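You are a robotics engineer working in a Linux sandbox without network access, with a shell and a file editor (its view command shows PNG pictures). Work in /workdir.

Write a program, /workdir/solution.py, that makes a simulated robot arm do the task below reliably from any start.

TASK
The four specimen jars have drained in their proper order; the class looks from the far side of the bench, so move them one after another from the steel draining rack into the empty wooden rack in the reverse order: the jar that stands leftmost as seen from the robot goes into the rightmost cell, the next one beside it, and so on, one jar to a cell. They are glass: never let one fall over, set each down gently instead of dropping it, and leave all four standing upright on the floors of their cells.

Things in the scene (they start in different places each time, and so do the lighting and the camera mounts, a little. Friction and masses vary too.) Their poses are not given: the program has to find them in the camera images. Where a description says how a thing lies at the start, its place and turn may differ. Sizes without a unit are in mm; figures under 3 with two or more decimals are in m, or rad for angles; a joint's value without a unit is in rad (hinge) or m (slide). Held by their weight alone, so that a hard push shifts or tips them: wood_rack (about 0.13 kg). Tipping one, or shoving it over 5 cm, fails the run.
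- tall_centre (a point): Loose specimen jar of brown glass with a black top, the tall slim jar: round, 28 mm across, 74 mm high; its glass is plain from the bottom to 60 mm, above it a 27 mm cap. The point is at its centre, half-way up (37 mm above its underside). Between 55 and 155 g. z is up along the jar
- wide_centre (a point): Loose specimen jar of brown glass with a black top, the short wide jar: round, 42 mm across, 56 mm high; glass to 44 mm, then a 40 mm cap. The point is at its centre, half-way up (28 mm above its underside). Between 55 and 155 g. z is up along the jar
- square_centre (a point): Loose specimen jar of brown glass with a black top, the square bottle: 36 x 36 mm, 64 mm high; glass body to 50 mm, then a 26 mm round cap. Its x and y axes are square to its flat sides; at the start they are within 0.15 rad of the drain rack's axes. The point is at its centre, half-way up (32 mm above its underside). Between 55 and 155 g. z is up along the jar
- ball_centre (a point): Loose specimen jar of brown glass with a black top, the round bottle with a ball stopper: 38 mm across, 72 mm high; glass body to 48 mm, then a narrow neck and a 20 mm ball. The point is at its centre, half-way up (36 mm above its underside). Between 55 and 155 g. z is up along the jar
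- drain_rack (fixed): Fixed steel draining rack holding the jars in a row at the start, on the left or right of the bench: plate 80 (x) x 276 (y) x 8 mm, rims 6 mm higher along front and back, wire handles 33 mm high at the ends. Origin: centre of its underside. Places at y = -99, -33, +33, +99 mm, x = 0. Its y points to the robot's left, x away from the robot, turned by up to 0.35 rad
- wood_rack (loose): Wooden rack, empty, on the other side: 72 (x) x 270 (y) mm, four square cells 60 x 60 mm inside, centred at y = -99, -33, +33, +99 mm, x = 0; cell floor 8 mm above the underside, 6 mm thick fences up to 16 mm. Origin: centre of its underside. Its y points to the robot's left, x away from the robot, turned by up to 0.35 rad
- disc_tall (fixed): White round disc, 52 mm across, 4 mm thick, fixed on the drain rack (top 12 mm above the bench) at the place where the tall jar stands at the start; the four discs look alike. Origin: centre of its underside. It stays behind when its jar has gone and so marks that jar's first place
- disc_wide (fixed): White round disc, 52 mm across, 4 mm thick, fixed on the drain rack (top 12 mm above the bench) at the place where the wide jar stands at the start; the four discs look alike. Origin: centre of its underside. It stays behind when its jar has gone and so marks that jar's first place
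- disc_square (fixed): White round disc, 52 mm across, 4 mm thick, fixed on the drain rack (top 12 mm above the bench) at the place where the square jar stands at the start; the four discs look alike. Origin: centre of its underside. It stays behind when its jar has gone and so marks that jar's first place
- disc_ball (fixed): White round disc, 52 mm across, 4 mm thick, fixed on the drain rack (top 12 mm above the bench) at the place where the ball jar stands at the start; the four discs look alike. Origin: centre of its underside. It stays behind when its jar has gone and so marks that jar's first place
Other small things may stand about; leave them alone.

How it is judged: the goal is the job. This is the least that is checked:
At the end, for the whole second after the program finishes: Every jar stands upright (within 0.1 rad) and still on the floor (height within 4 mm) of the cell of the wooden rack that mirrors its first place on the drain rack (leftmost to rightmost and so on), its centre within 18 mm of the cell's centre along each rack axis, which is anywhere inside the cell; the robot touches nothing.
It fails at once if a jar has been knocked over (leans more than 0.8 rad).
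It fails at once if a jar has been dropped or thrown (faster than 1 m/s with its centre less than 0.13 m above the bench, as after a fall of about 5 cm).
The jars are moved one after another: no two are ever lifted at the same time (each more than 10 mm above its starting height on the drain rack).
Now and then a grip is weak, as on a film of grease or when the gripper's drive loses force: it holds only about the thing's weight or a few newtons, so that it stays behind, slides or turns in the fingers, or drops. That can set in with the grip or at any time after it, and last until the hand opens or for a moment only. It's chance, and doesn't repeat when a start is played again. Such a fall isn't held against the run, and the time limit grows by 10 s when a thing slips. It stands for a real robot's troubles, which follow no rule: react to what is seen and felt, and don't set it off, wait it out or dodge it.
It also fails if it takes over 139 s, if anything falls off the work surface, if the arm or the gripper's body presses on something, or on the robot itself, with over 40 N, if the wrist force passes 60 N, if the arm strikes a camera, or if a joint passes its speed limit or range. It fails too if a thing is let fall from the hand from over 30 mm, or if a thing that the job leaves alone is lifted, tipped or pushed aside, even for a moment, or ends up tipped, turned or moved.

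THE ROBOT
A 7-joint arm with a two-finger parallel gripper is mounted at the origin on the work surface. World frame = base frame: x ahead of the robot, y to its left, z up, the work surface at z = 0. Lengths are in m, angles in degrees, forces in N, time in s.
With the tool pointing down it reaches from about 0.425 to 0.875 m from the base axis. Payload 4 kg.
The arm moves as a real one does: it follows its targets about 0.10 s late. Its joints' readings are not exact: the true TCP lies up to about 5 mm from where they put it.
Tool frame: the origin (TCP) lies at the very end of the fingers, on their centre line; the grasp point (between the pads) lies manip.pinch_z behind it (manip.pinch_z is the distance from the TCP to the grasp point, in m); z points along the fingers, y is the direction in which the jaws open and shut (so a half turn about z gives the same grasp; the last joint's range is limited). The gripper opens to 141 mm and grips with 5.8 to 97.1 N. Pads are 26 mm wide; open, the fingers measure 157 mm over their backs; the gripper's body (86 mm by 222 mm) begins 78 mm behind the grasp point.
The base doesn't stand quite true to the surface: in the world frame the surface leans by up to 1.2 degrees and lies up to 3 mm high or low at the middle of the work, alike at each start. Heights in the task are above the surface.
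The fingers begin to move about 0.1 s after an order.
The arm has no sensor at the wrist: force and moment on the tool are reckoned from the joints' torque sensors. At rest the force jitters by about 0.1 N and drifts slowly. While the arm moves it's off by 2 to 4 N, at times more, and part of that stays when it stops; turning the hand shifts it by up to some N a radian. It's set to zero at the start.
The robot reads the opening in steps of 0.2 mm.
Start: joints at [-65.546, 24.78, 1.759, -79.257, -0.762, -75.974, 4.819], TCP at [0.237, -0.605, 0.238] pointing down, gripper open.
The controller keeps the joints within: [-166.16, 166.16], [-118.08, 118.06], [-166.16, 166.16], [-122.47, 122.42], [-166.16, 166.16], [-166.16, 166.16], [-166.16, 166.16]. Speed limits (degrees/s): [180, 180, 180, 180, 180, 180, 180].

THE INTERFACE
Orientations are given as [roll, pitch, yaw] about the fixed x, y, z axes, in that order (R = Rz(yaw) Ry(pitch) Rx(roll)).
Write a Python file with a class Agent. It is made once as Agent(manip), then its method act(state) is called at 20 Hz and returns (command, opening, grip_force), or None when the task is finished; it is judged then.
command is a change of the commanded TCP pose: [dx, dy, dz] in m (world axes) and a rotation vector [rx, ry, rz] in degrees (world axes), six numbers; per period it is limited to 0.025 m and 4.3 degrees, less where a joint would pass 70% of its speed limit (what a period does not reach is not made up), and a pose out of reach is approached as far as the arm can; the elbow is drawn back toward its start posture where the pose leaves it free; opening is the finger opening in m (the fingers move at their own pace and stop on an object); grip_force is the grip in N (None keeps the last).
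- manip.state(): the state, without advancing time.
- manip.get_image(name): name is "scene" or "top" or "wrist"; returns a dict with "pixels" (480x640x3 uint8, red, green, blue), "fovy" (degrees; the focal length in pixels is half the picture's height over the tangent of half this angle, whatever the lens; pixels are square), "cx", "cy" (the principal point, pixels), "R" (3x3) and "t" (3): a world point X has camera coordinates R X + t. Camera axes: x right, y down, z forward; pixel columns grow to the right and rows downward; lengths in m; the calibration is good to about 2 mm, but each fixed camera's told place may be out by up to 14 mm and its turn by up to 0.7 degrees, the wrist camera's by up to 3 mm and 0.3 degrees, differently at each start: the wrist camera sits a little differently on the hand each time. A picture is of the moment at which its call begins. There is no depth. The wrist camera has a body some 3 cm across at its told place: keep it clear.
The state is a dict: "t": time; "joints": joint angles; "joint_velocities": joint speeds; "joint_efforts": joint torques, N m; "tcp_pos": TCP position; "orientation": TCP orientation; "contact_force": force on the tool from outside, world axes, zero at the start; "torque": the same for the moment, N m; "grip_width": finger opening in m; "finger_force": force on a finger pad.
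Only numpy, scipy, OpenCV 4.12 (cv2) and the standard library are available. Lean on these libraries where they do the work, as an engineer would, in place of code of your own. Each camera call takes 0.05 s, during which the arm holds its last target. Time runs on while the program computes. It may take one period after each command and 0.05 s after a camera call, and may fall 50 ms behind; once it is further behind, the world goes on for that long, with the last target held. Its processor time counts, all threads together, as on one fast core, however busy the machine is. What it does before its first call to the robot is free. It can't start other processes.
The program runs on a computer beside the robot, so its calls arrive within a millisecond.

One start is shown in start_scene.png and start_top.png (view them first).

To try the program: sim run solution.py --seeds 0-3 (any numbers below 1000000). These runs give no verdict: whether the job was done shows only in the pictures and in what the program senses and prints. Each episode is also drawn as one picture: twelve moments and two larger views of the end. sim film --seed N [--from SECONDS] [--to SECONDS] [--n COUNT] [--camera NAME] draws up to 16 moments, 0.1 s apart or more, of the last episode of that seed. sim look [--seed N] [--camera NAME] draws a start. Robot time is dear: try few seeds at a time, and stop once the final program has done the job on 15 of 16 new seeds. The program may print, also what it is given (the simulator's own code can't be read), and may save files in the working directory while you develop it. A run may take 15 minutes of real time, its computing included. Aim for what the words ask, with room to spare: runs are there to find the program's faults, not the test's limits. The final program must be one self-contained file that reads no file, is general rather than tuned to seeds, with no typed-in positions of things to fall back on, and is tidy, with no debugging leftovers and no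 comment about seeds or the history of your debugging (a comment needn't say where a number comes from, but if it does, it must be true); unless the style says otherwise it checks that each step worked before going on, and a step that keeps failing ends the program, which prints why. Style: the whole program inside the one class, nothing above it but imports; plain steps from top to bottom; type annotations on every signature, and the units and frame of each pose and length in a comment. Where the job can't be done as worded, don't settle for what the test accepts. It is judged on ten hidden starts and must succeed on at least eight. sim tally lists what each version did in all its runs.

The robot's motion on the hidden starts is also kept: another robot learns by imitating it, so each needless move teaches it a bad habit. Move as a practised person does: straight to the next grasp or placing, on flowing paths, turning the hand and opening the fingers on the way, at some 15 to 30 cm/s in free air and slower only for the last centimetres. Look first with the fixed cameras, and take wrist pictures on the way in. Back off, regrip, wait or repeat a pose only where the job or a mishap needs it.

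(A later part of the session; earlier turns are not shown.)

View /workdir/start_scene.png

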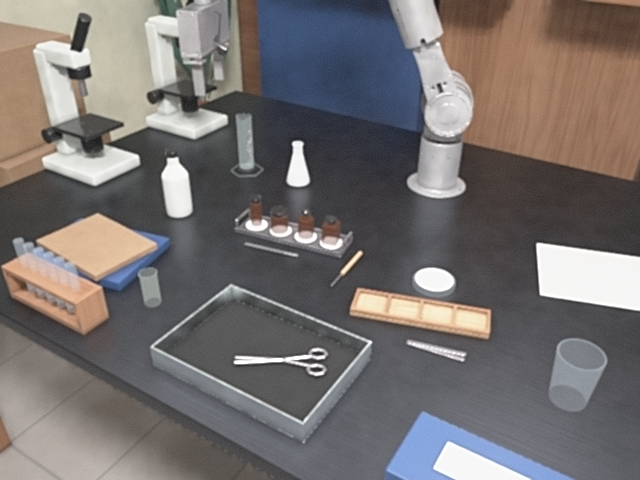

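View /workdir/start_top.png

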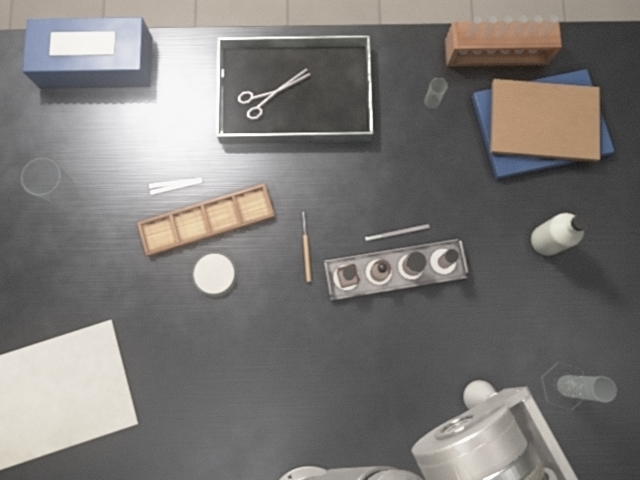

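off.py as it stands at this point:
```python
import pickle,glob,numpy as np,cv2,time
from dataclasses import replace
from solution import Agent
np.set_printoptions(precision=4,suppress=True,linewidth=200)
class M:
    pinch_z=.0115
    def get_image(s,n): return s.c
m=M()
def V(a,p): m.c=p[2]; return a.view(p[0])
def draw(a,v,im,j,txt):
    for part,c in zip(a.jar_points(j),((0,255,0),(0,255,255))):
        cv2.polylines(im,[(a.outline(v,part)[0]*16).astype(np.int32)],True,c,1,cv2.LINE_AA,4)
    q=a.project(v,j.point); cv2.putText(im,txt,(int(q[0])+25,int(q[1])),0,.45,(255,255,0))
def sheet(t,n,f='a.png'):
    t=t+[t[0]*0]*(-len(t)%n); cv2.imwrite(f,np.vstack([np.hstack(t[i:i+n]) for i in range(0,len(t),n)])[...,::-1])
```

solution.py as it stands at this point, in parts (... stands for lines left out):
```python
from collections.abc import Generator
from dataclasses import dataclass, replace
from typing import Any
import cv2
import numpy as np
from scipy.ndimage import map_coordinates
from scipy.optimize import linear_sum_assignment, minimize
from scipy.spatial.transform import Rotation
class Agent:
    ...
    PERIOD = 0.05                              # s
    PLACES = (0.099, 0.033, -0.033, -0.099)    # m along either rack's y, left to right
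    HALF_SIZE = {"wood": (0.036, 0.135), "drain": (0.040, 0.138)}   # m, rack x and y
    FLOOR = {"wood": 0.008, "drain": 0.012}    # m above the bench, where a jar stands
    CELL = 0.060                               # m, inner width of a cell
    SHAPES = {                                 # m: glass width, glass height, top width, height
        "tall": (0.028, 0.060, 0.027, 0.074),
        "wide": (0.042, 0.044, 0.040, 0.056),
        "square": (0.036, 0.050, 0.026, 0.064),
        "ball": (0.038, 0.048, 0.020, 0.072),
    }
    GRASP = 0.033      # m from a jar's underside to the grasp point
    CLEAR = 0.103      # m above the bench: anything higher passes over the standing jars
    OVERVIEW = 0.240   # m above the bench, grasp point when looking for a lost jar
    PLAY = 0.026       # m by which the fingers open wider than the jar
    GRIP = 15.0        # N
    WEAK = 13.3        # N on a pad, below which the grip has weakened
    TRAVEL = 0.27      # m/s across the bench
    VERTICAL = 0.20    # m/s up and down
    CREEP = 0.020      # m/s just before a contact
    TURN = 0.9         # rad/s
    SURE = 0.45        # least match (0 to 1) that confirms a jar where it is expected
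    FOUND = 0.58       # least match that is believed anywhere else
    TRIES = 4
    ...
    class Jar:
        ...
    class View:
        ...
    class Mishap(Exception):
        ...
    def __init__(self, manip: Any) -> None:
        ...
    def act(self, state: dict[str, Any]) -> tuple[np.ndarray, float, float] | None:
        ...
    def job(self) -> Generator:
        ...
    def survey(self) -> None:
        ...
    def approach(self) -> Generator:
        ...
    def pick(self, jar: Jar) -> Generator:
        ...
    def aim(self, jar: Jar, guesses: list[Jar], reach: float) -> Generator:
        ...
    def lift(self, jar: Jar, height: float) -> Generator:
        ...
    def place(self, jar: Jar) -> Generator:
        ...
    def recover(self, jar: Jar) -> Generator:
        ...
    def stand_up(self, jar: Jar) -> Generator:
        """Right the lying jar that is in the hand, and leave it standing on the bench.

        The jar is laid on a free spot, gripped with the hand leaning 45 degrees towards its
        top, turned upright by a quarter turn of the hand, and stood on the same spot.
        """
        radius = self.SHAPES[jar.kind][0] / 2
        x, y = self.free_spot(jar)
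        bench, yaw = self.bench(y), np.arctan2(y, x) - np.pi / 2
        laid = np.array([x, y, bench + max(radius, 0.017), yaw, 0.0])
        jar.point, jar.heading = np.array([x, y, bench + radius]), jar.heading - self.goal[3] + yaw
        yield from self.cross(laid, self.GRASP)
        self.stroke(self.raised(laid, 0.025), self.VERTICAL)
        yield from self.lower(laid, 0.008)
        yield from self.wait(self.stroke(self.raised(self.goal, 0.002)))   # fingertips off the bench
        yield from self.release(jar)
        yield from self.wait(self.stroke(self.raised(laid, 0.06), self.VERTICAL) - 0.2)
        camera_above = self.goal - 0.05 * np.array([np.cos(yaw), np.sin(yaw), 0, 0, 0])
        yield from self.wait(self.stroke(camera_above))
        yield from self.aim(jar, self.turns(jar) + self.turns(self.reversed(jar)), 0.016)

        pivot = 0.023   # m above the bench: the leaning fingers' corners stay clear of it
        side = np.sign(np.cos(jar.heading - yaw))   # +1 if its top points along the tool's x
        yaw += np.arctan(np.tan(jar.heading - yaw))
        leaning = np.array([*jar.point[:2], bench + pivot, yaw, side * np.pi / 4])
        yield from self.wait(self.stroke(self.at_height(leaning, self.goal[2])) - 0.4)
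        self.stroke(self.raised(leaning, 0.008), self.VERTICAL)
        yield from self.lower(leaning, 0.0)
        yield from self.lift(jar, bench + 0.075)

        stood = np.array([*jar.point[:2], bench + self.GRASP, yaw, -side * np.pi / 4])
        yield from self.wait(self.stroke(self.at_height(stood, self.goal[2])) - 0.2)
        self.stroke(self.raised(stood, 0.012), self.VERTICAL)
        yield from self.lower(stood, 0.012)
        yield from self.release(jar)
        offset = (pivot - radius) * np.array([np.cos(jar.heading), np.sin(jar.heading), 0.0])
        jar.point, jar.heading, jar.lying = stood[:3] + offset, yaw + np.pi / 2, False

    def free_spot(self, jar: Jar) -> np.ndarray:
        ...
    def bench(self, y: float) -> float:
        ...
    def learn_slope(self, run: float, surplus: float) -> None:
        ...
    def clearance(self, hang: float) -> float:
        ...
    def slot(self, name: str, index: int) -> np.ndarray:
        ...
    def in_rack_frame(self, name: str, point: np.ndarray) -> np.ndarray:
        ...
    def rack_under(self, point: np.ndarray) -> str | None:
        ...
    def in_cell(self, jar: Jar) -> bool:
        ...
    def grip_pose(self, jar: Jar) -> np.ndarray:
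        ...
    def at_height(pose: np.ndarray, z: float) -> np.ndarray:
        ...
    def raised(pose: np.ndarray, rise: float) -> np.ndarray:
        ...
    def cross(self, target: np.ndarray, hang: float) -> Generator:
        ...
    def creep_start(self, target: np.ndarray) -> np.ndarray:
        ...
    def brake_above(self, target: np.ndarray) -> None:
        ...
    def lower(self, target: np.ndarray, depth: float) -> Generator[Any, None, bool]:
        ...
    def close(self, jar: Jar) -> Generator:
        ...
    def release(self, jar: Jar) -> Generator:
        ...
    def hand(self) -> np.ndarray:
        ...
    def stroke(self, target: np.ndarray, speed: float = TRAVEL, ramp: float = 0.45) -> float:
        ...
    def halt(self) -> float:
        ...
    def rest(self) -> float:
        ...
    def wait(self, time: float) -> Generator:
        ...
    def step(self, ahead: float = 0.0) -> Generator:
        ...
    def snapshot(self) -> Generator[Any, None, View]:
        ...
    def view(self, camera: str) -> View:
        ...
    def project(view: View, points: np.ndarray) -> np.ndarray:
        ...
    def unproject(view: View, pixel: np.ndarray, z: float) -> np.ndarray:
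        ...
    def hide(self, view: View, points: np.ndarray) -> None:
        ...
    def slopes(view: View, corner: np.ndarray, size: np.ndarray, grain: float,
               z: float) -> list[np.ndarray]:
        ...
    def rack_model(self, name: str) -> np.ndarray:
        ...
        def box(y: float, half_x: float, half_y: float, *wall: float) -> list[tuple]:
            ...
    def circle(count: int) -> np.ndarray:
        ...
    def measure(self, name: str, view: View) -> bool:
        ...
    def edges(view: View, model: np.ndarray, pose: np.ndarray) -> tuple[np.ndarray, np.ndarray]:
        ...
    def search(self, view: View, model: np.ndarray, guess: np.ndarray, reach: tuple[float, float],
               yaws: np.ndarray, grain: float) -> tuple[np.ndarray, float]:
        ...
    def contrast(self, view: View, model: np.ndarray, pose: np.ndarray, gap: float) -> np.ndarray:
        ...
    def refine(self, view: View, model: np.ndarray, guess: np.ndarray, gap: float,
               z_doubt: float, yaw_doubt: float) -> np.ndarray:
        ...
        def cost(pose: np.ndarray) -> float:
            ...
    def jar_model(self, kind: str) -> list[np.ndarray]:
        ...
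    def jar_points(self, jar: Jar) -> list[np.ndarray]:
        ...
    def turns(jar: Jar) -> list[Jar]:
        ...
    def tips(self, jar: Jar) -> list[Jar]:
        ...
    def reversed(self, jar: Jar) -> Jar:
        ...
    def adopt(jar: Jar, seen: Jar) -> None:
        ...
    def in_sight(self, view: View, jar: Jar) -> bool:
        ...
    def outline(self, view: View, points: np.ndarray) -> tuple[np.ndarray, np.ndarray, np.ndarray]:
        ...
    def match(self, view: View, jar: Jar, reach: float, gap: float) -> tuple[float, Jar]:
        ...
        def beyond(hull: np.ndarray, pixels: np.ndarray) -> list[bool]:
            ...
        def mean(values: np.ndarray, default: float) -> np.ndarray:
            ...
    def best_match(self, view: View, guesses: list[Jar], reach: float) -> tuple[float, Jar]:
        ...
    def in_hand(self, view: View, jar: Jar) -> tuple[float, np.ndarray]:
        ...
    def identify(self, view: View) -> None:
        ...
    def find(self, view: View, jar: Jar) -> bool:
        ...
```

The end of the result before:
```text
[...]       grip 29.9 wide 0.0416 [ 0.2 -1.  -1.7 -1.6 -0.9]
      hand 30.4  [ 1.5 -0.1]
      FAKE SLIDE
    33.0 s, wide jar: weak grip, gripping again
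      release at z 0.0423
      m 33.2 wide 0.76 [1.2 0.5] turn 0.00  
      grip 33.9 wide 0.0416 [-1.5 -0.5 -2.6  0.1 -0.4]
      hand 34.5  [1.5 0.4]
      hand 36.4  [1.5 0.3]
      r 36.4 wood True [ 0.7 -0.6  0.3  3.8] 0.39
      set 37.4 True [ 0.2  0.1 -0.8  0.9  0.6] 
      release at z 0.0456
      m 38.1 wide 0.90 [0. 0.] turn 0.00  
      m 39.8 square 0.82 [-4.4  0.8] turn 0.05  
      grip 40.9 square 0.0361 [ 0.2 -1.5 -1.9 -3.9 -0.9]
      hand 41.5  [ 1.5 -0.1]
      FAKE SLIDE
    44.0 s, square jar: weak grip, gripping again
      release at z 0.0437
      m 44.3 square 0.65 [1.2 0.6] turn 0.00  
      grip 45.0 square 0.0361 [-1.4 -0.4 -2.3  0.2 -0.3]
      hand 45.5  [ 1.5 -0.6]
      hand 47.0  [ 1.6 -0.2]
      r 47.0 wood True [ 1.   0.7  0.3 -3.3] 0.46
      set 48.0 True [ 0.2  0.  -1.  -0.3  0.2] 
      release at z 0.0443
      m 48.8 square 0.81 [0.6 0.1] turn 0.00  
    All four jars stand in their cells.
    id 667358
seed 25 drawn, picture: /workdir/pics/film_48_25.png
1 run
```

```bash
cd /workdir && sed -i 's/   # fingertips off the bench/   # lifts the fingertips/' solution.py && awk 'length>100' solution.py; sim run solution.py --seeds 100-103
```

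```text
seed 100: ran (35.61 s, 0.06 s of it while the program computed)
  peaks (forces smoothed over 0.04 s; joint_speed as a share of its limit): {'wrist_N': 13.1, 'joint_speed': 0.36}
  printed:
    All four jars stand in their cells.
seed 101: ran (31.12 s, 0.07 s of it while the program computed)
  peaks (forces smoothed over 0.04 s; joint_speed as a share of its limit): {'wrist_N': 10.16, 'joint_speed': 0.26}
  printed:
    All four jars stand in their cells.
seed 102: ran (33.42 s, 0.07 s of it while the program computed)
  peaks (forces smoothed over 0.04 s; joint_speed as a share of its limit): {'wrist_N': 14.61, 'joint_speed': 0.31}
  printed:
    All four jars stand in their cells.
seed 103: ran (36.87 s, 0.07 s of it while the program computed)
  peaks (forces smoothed over 0.04 s; joint_speed as a share of its limit): {'wrist_N': 14.87, 'joint_speed': 0.25}
  printed:
    5.5 s, square jar: weak grip, gripping again
    29.2 s, tall jar: weak grip, gripping again
    All four jars stand in their cells.
seed 100 drawn, picture: /workdir/pics/film_52_100.png
seed 101 drawn, picture: /workdir/pics/film_52_101.png
seed 102 drawn, picture: /workdir/pics/film_52_102.png
seed 103 drawn, picture: /workdir/pics/film_52_103.png
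4 run
```

View /workdir/pics/film_52_100.png

View /workdir/pics/film_52_101.png

View /workdir/pics/film_52_102.png

View /workdir/pics/film_52_103.png

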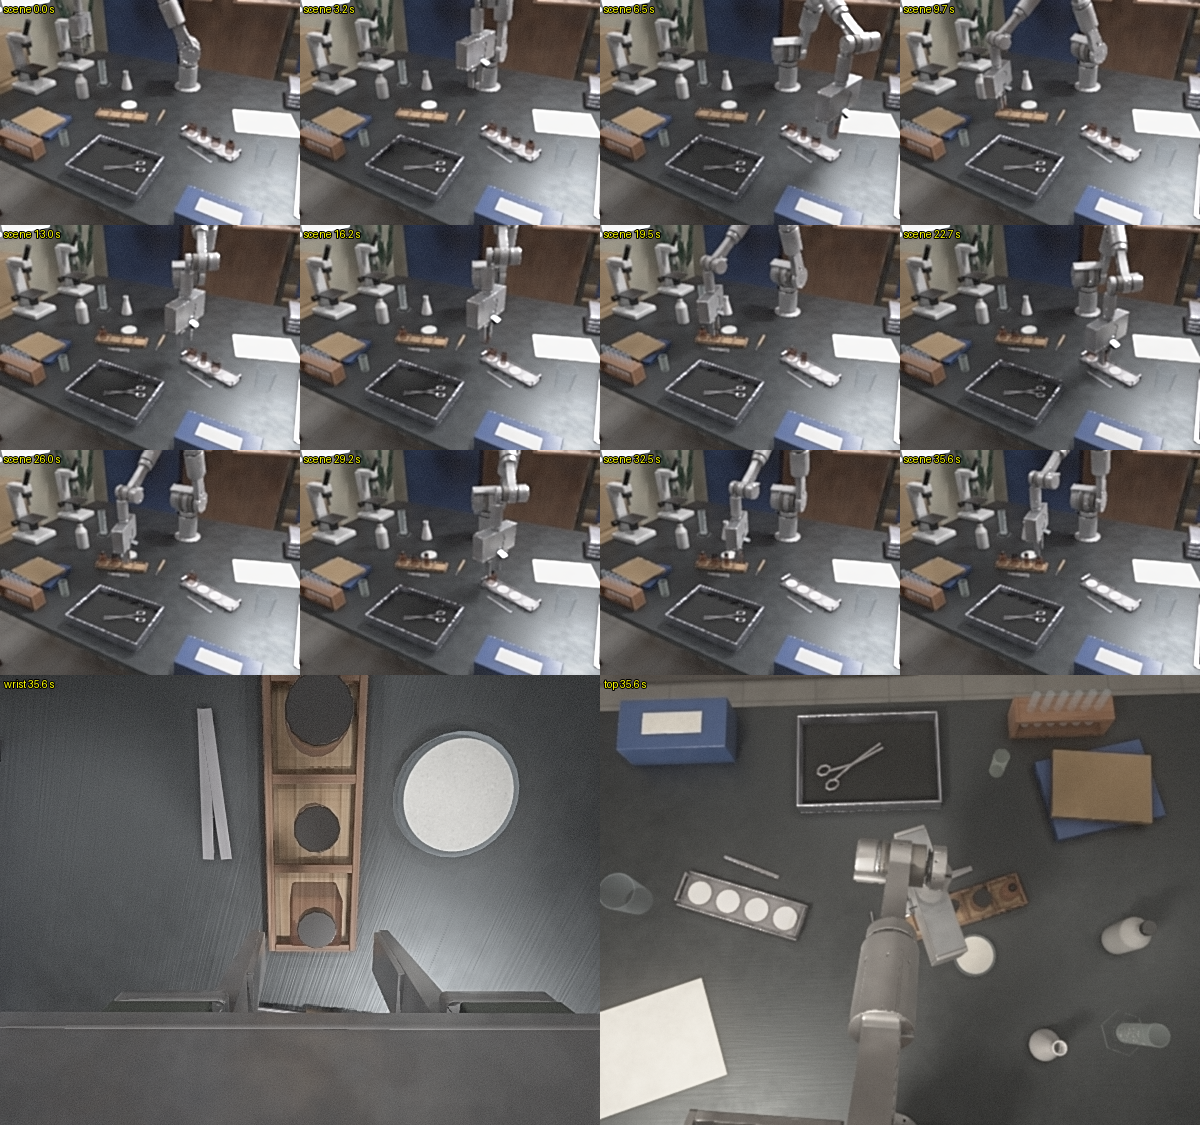

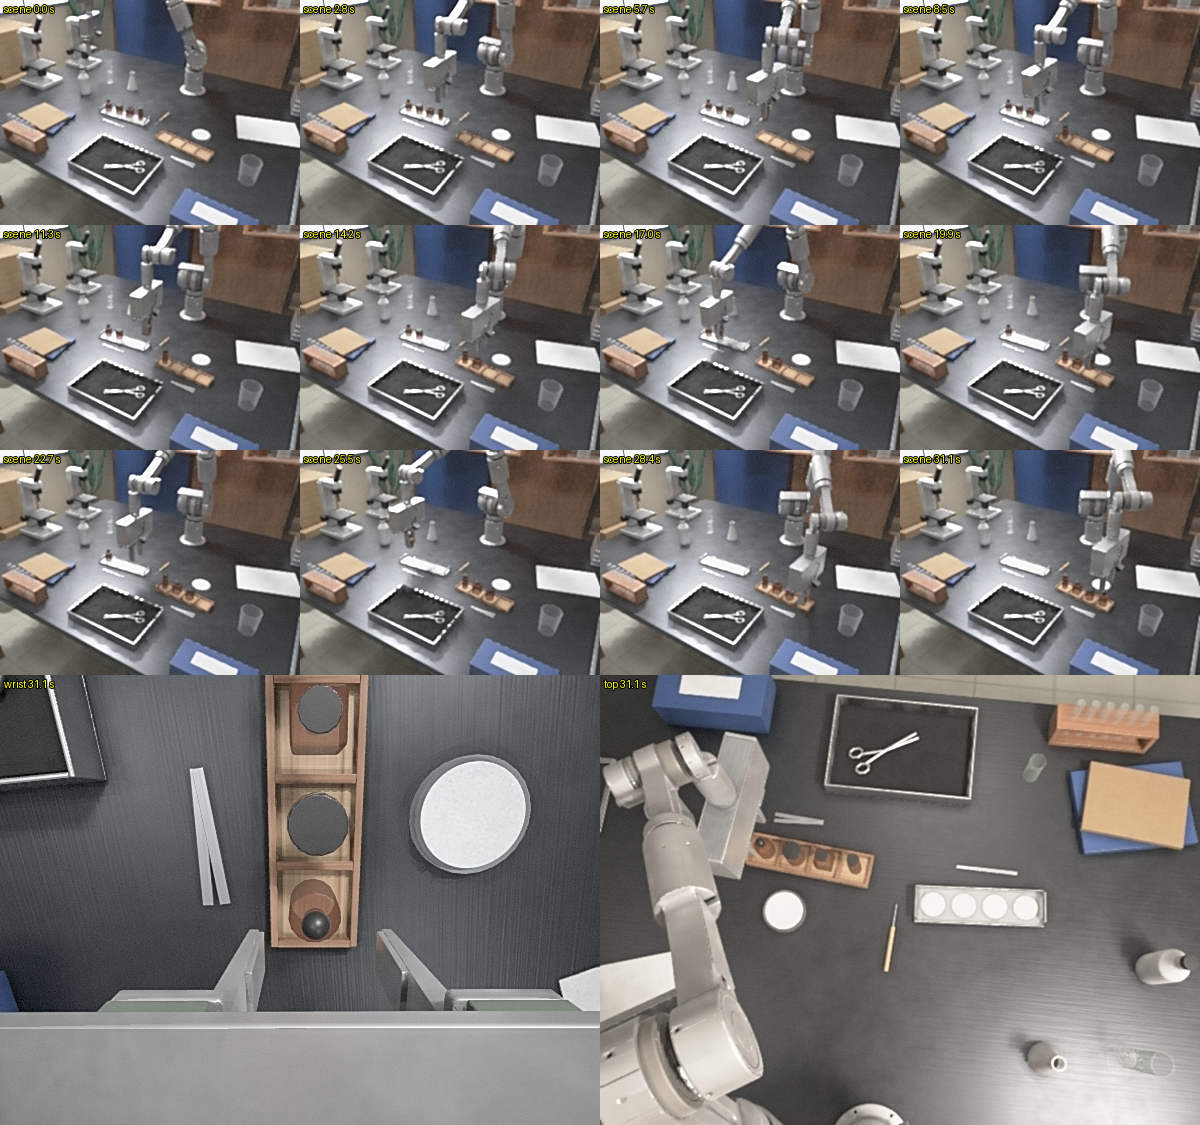

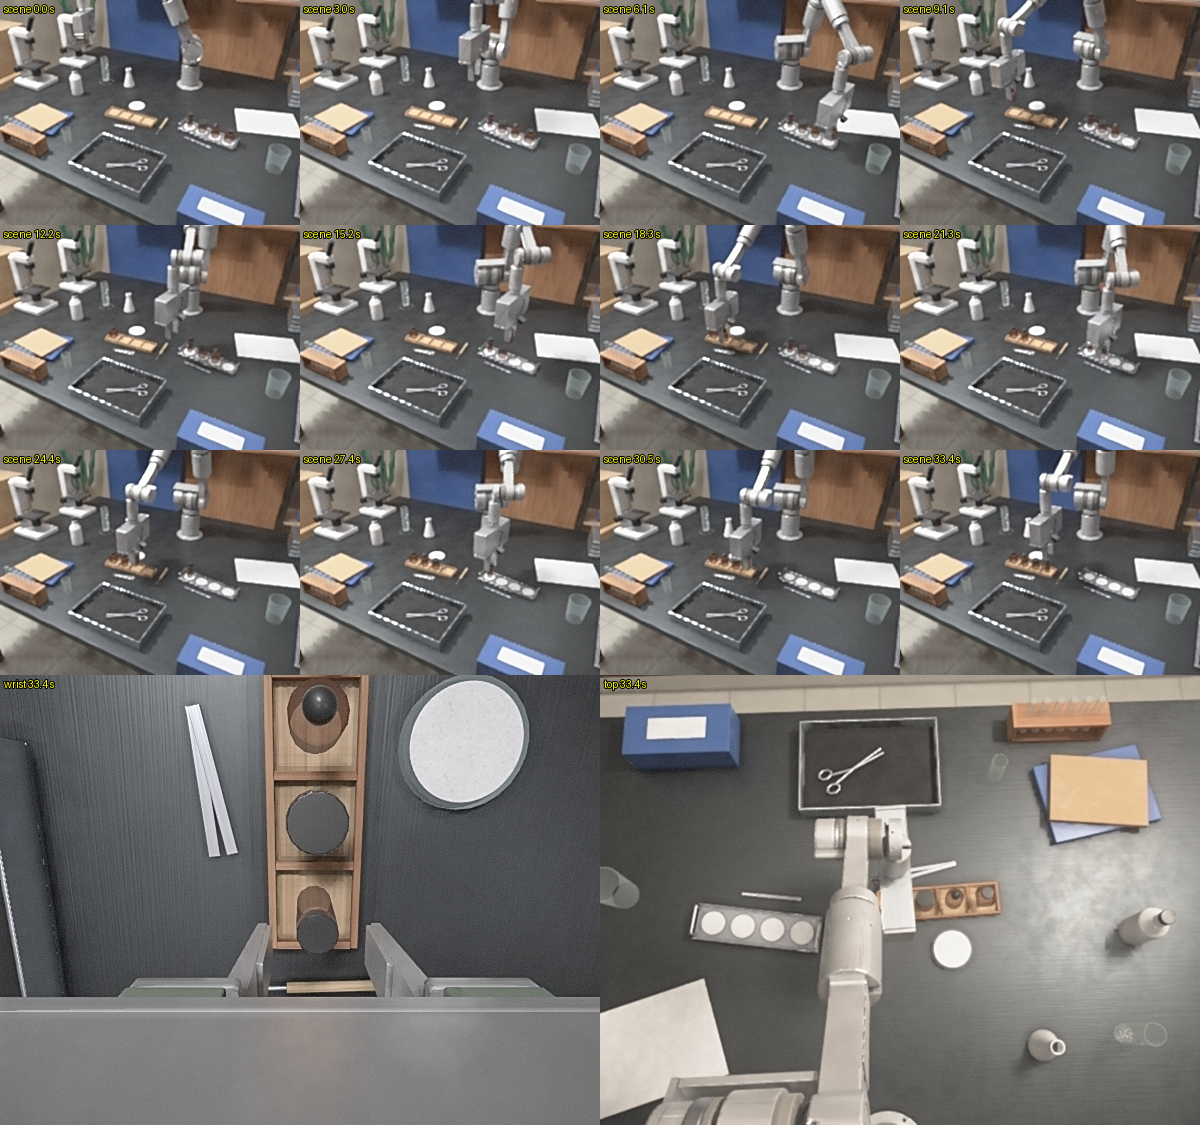

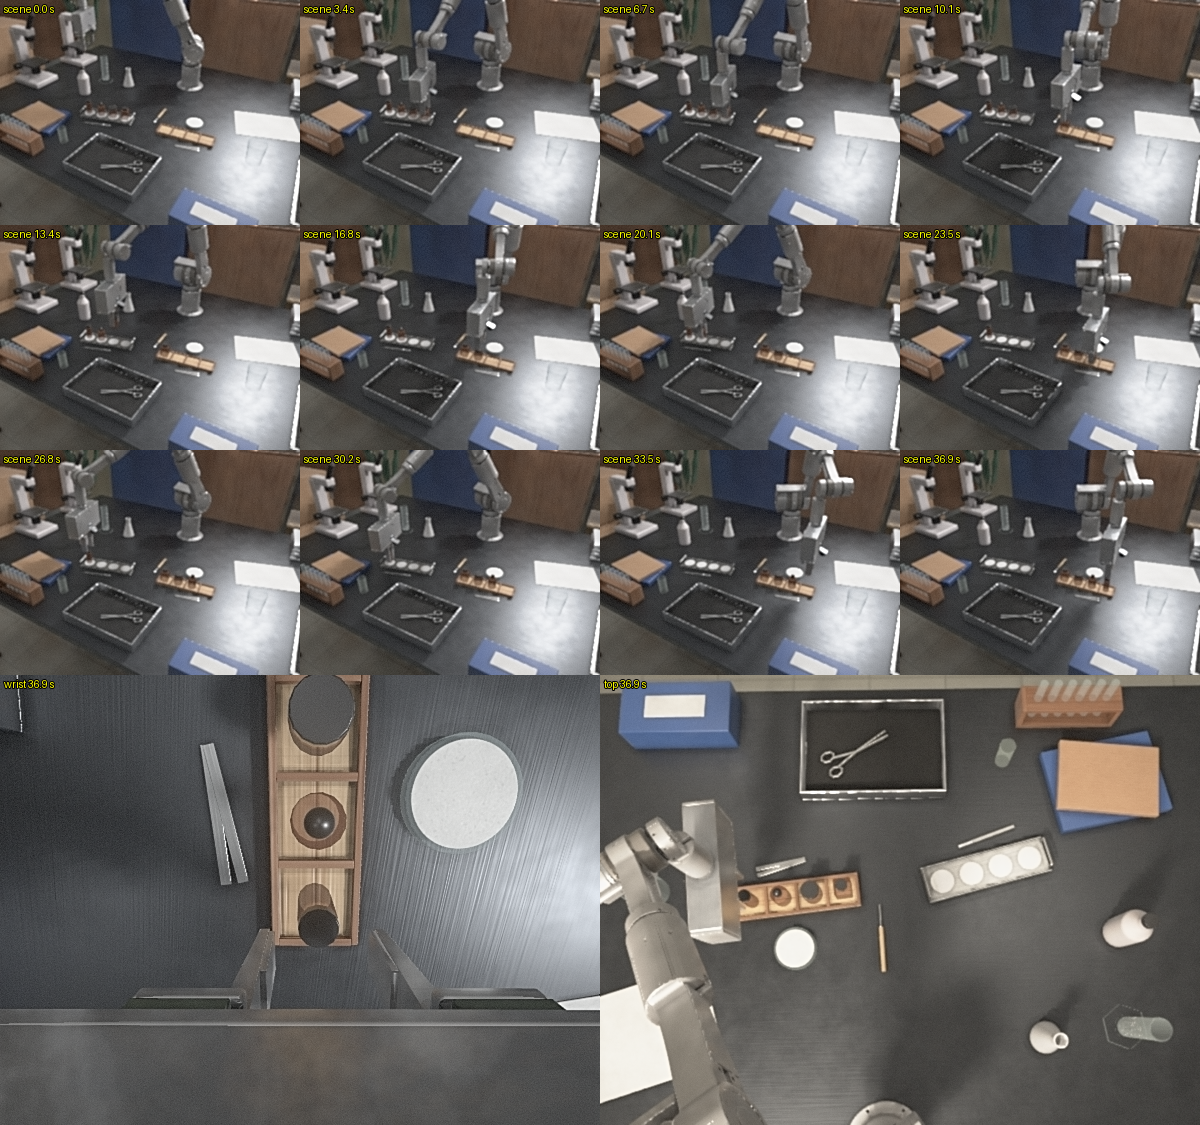

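```bash
cd /workdir && sim run solution.py --seeds 104-107; sim tally | tail -2
```

```text
seed 104: ran (43.06 s, 0.06 s of it while the program computed)
  peaks (forces smoothed over 0.04 s; joint_speed as a share of its limit): {'wrist_N': 12.98, 'joint_speed': 0.3}
  printed:
    26.1 s, tall jar: weak grip, gripping again
    36.3 s, wide jar: weak grip, gripping again
    All four jars stand in their cells.
seed 105: ran (33.16 s, 0.36 s of it while the program computed)
  peaks (forces smoothed over 0.04 s; joint_speed as a share of its limit): {'wrist_N': 15.4, 'joint_speed': 0.29}
  printed:
    26.6 s, wide jar: the fingers did not meet its glass
    Stopped at 31.7 s: the wide jar is nowhere to be seen
seed 106: ran (31.82 s, 0.07 s of it while the program computed)
  peaks (forces smoothed over 0.04 s; joint_speed as a share of its limit): {'wrist_N': 12.83, 'joint_speed': 0.25}
  printed:
    All four jars stand in their cells.
seed 107: ran (36.63 s, 0.08 s of it while the program computed)
  peaks (forces smoothed over 0.04 s; joint_speed as a share of its limit): {'wrist_N': 18.36, 'joint_speed': 0.28}
  printed:
    15.6 s, wide jar: weak grip, gripping again
    All four jars stand in their cells.
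seed 104 drawn, picture: /workdir/pics/film_56_104.png
seed 105 drawn, picture: /workdir/pics/film_56_105.png
seed 106 drawn, picture: /workdir/pics/film_56_106.png
seed 107 drawn, picture: /workdir/pics/film_56_107.png
4 run
version 17, fake.py: 1 runs, on seeds 25; peak wrist force 14 N, highest fall 0 mm, largest shift of a thing to be left alone 0 mm
version 18, solution.py as it stands: 8 runs, on seeds 100-107; peak wrist force 18 N, highest fall 0 mm, largest shift of a thing to be left alone 0 mm
```

View /workdir/pics/film_56_105.png

```bash
cd /workdir && sim film --seed 105 --from 24.5 --to 31.5 --n 16 --camera wrist
```

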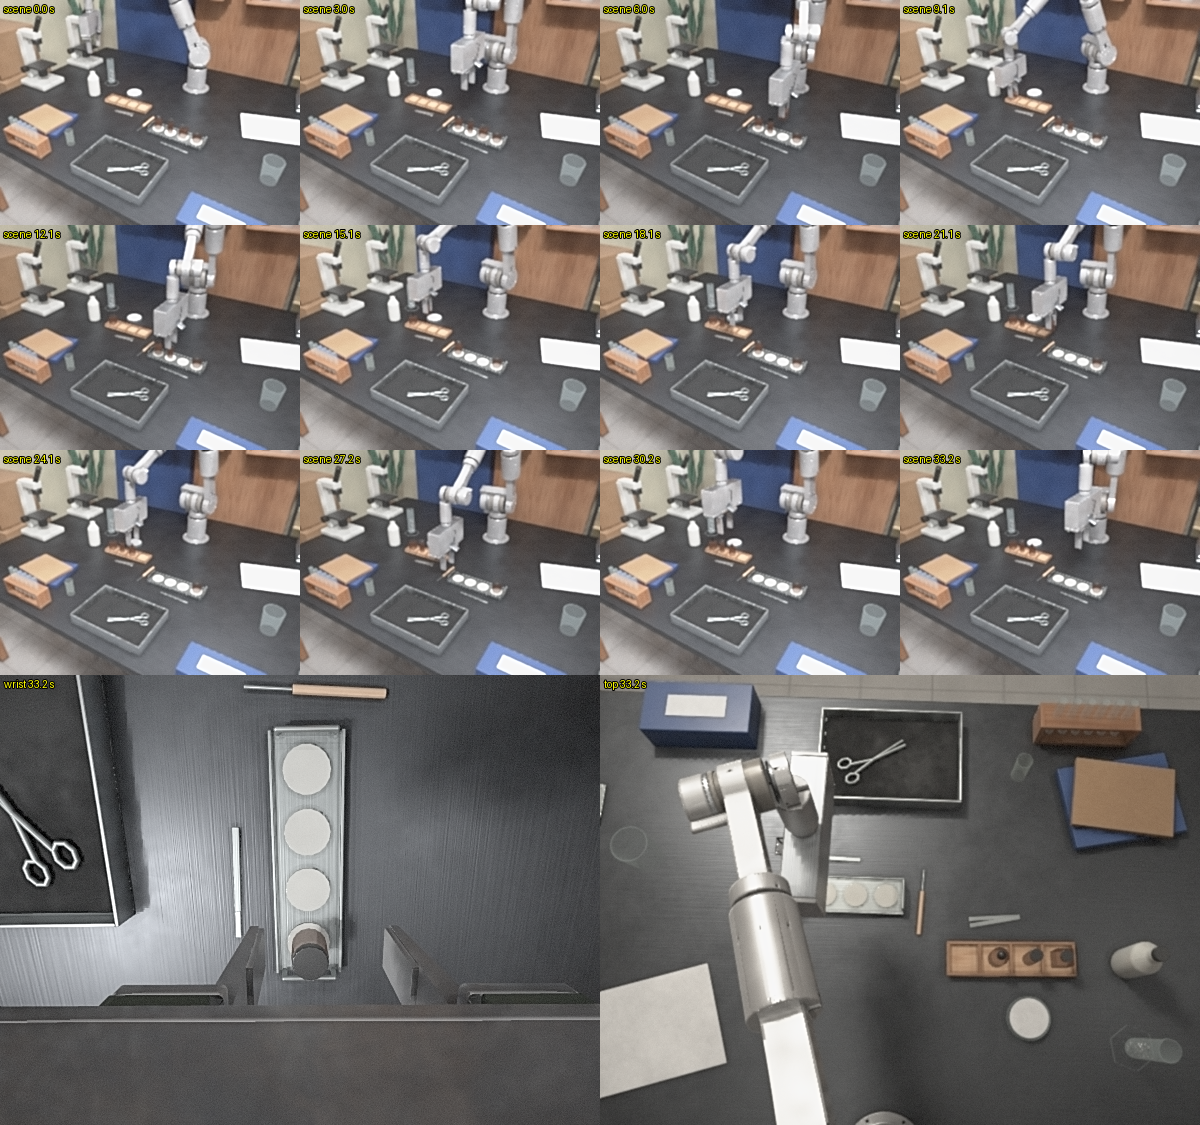

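```text
picture: /workdir/pics/part_6_105.png
```

```bash
cd /workdir && cat solution.py wrap.txt > ex.py; cat >> ex.py <<'E'
_B=Agent
class Agent(_B):
    def pick(s,j):
        raise RuntimeError('look only'); yield
E
sim run ex.py --seeds 105 2>&1 | grep -v -e Warn -e 'o=s'; ls data | head -50; ls data | wc -l; cat grab.py; ls ex
```

```text
seed 105: ran (4.8 s)
  peaks (forces smoothed over 0.04 s; joint_speed as a share of its limit): {'wrist_N': 6.04, 'joint_speed': 0.29}
  printed:
      r 2.0 wood True [ 0.   0.   9.3 20.4] 0.39
      r 3.3 drain True [ -2.1 -19.6   1.2  18.4] 0.46
    Stopped at 3.3 s: look only
    id 509557
seed 105 drawn, picture: /workdir/pics/film_57_105.png
1 run
s021752.pkl
s060388.pkl
s090376.pkl
s210453.pkl
s332947.pkl
s350687.pkl
s354159.pkl
s482676.pkl
s504397.pkl
s537145.pkl
s570252.pkl
s646278.pkl
s648798.pkl
s839594.pkl
s884778.pkl
s941721.pkl
16
import numpy as np, pickle, time, os
class Agent:
    def __init__(s, manip):
        s.m=manip
    def act(s, state):
        d={n:s.m.get_image(n) for n in ("top","scene")}
        d['state']=state
        n='%06d'%(int(abs(d['top']['t'][0])*1e9)%1000000)
        pickle.dump(d,open(f'/workdir/data/s{n}.pkl','wb'))
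        print(n)
        return None
021752.ms
021752.pkl
116191.ms
116191.pkl
259474.ms
259474.pkl
332947.ms
332947.pkl
354159.ms
354159.pkl
482676.ms
482676.pkl
509557.ms
509557.pkl
570252.ms
570252.pkl
667358.ms
667358.pkl
708898.ms
708898.pkl
749418.ms
749418.pkl
960767.ms
960767.pkl
```

```bash
cd /workdir && cat > t11.py <<'E'
from off import *
import sys
log,pics=pickle.load(open('ex/509557.pkl','rb')); a=Agent(m); m.c=pics[0][2]; a.survey(); print(a.racks)
t=[]
def dr(v,im,n,pose,c):
    for q in a.project(v,a.edges(v,a.models[n],pose)[0]): cv2.circle(im,(int(q[0]),int(q[1])),0,c,1)
v=V(a,pics[0]); im=pics[0][2]['pixels'].copy(); dr(v,im,'drain',a.racks['drain'],(255,0,0)); t.append(im)
im2=cv2.resize(pics[0][2]['pixels'][160:310,160:360],(640,480),interpolation=cv2.INTER_CUBIC); t.append(im2)
for k in (-1,0,1):
    p=a.racks['drain']+[0,k*.066,0,0]
    q,mm=a.search(v,a.models['drain'][::2],p,(.02,.02),np.arange(-.4,.41,.05),.003); r=a.refine(v,a.models['drain'],q,.002,.001,.05)
    c=a.contrast(v,a.models['drain'],r,.002); print(k,q,mm,r,c.mean(),c[-128:].reshape(4,32).mean(1),c[:-128].mean())
v=V(a,pics[2]); im=pics[2][2]['pixels'].copy(); dr(v,im,'drain',pics[3][3]['drain'],(255,0,0)); t.append(im)
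sheet(t,2)
E
python3 t11.py 2>&1 | grep -v -e Warn
```

View /workdir/a.png

```text
{'wood': array([ 0.4095, -0.234 , -0.    ,  0.0192]), 'drain': array([ 0.5395,  0.0913, -0.0001, -0.0035])}
-1 [ 0.5425  0.0373 -0.0001 -0.    ] 0.23059216141700745 [ 0.5394  0.0374 -0.0001 -0.0047] 0.24346498 [0.1904 0.179  0.1649 0.1886] 0.3438254
0 [ 0.5395  0.0913 -0.0001 -0.    ] 0.3055778741836548 [ 0.5395  0.0913 -0.0001 -0.0033] 0.30423075 [0.1582 0.1716 0.0638 0.1318] 0.5808317
1 [ 0.5395  0.1363 -0.0001 -0.    ] 0.24140188097953796 [ 0.5395  0.1328 -0.0001 -0.0025] 0.3073699 [0.0602 0.1057 0.1093 0.1518] 0.6283981
```

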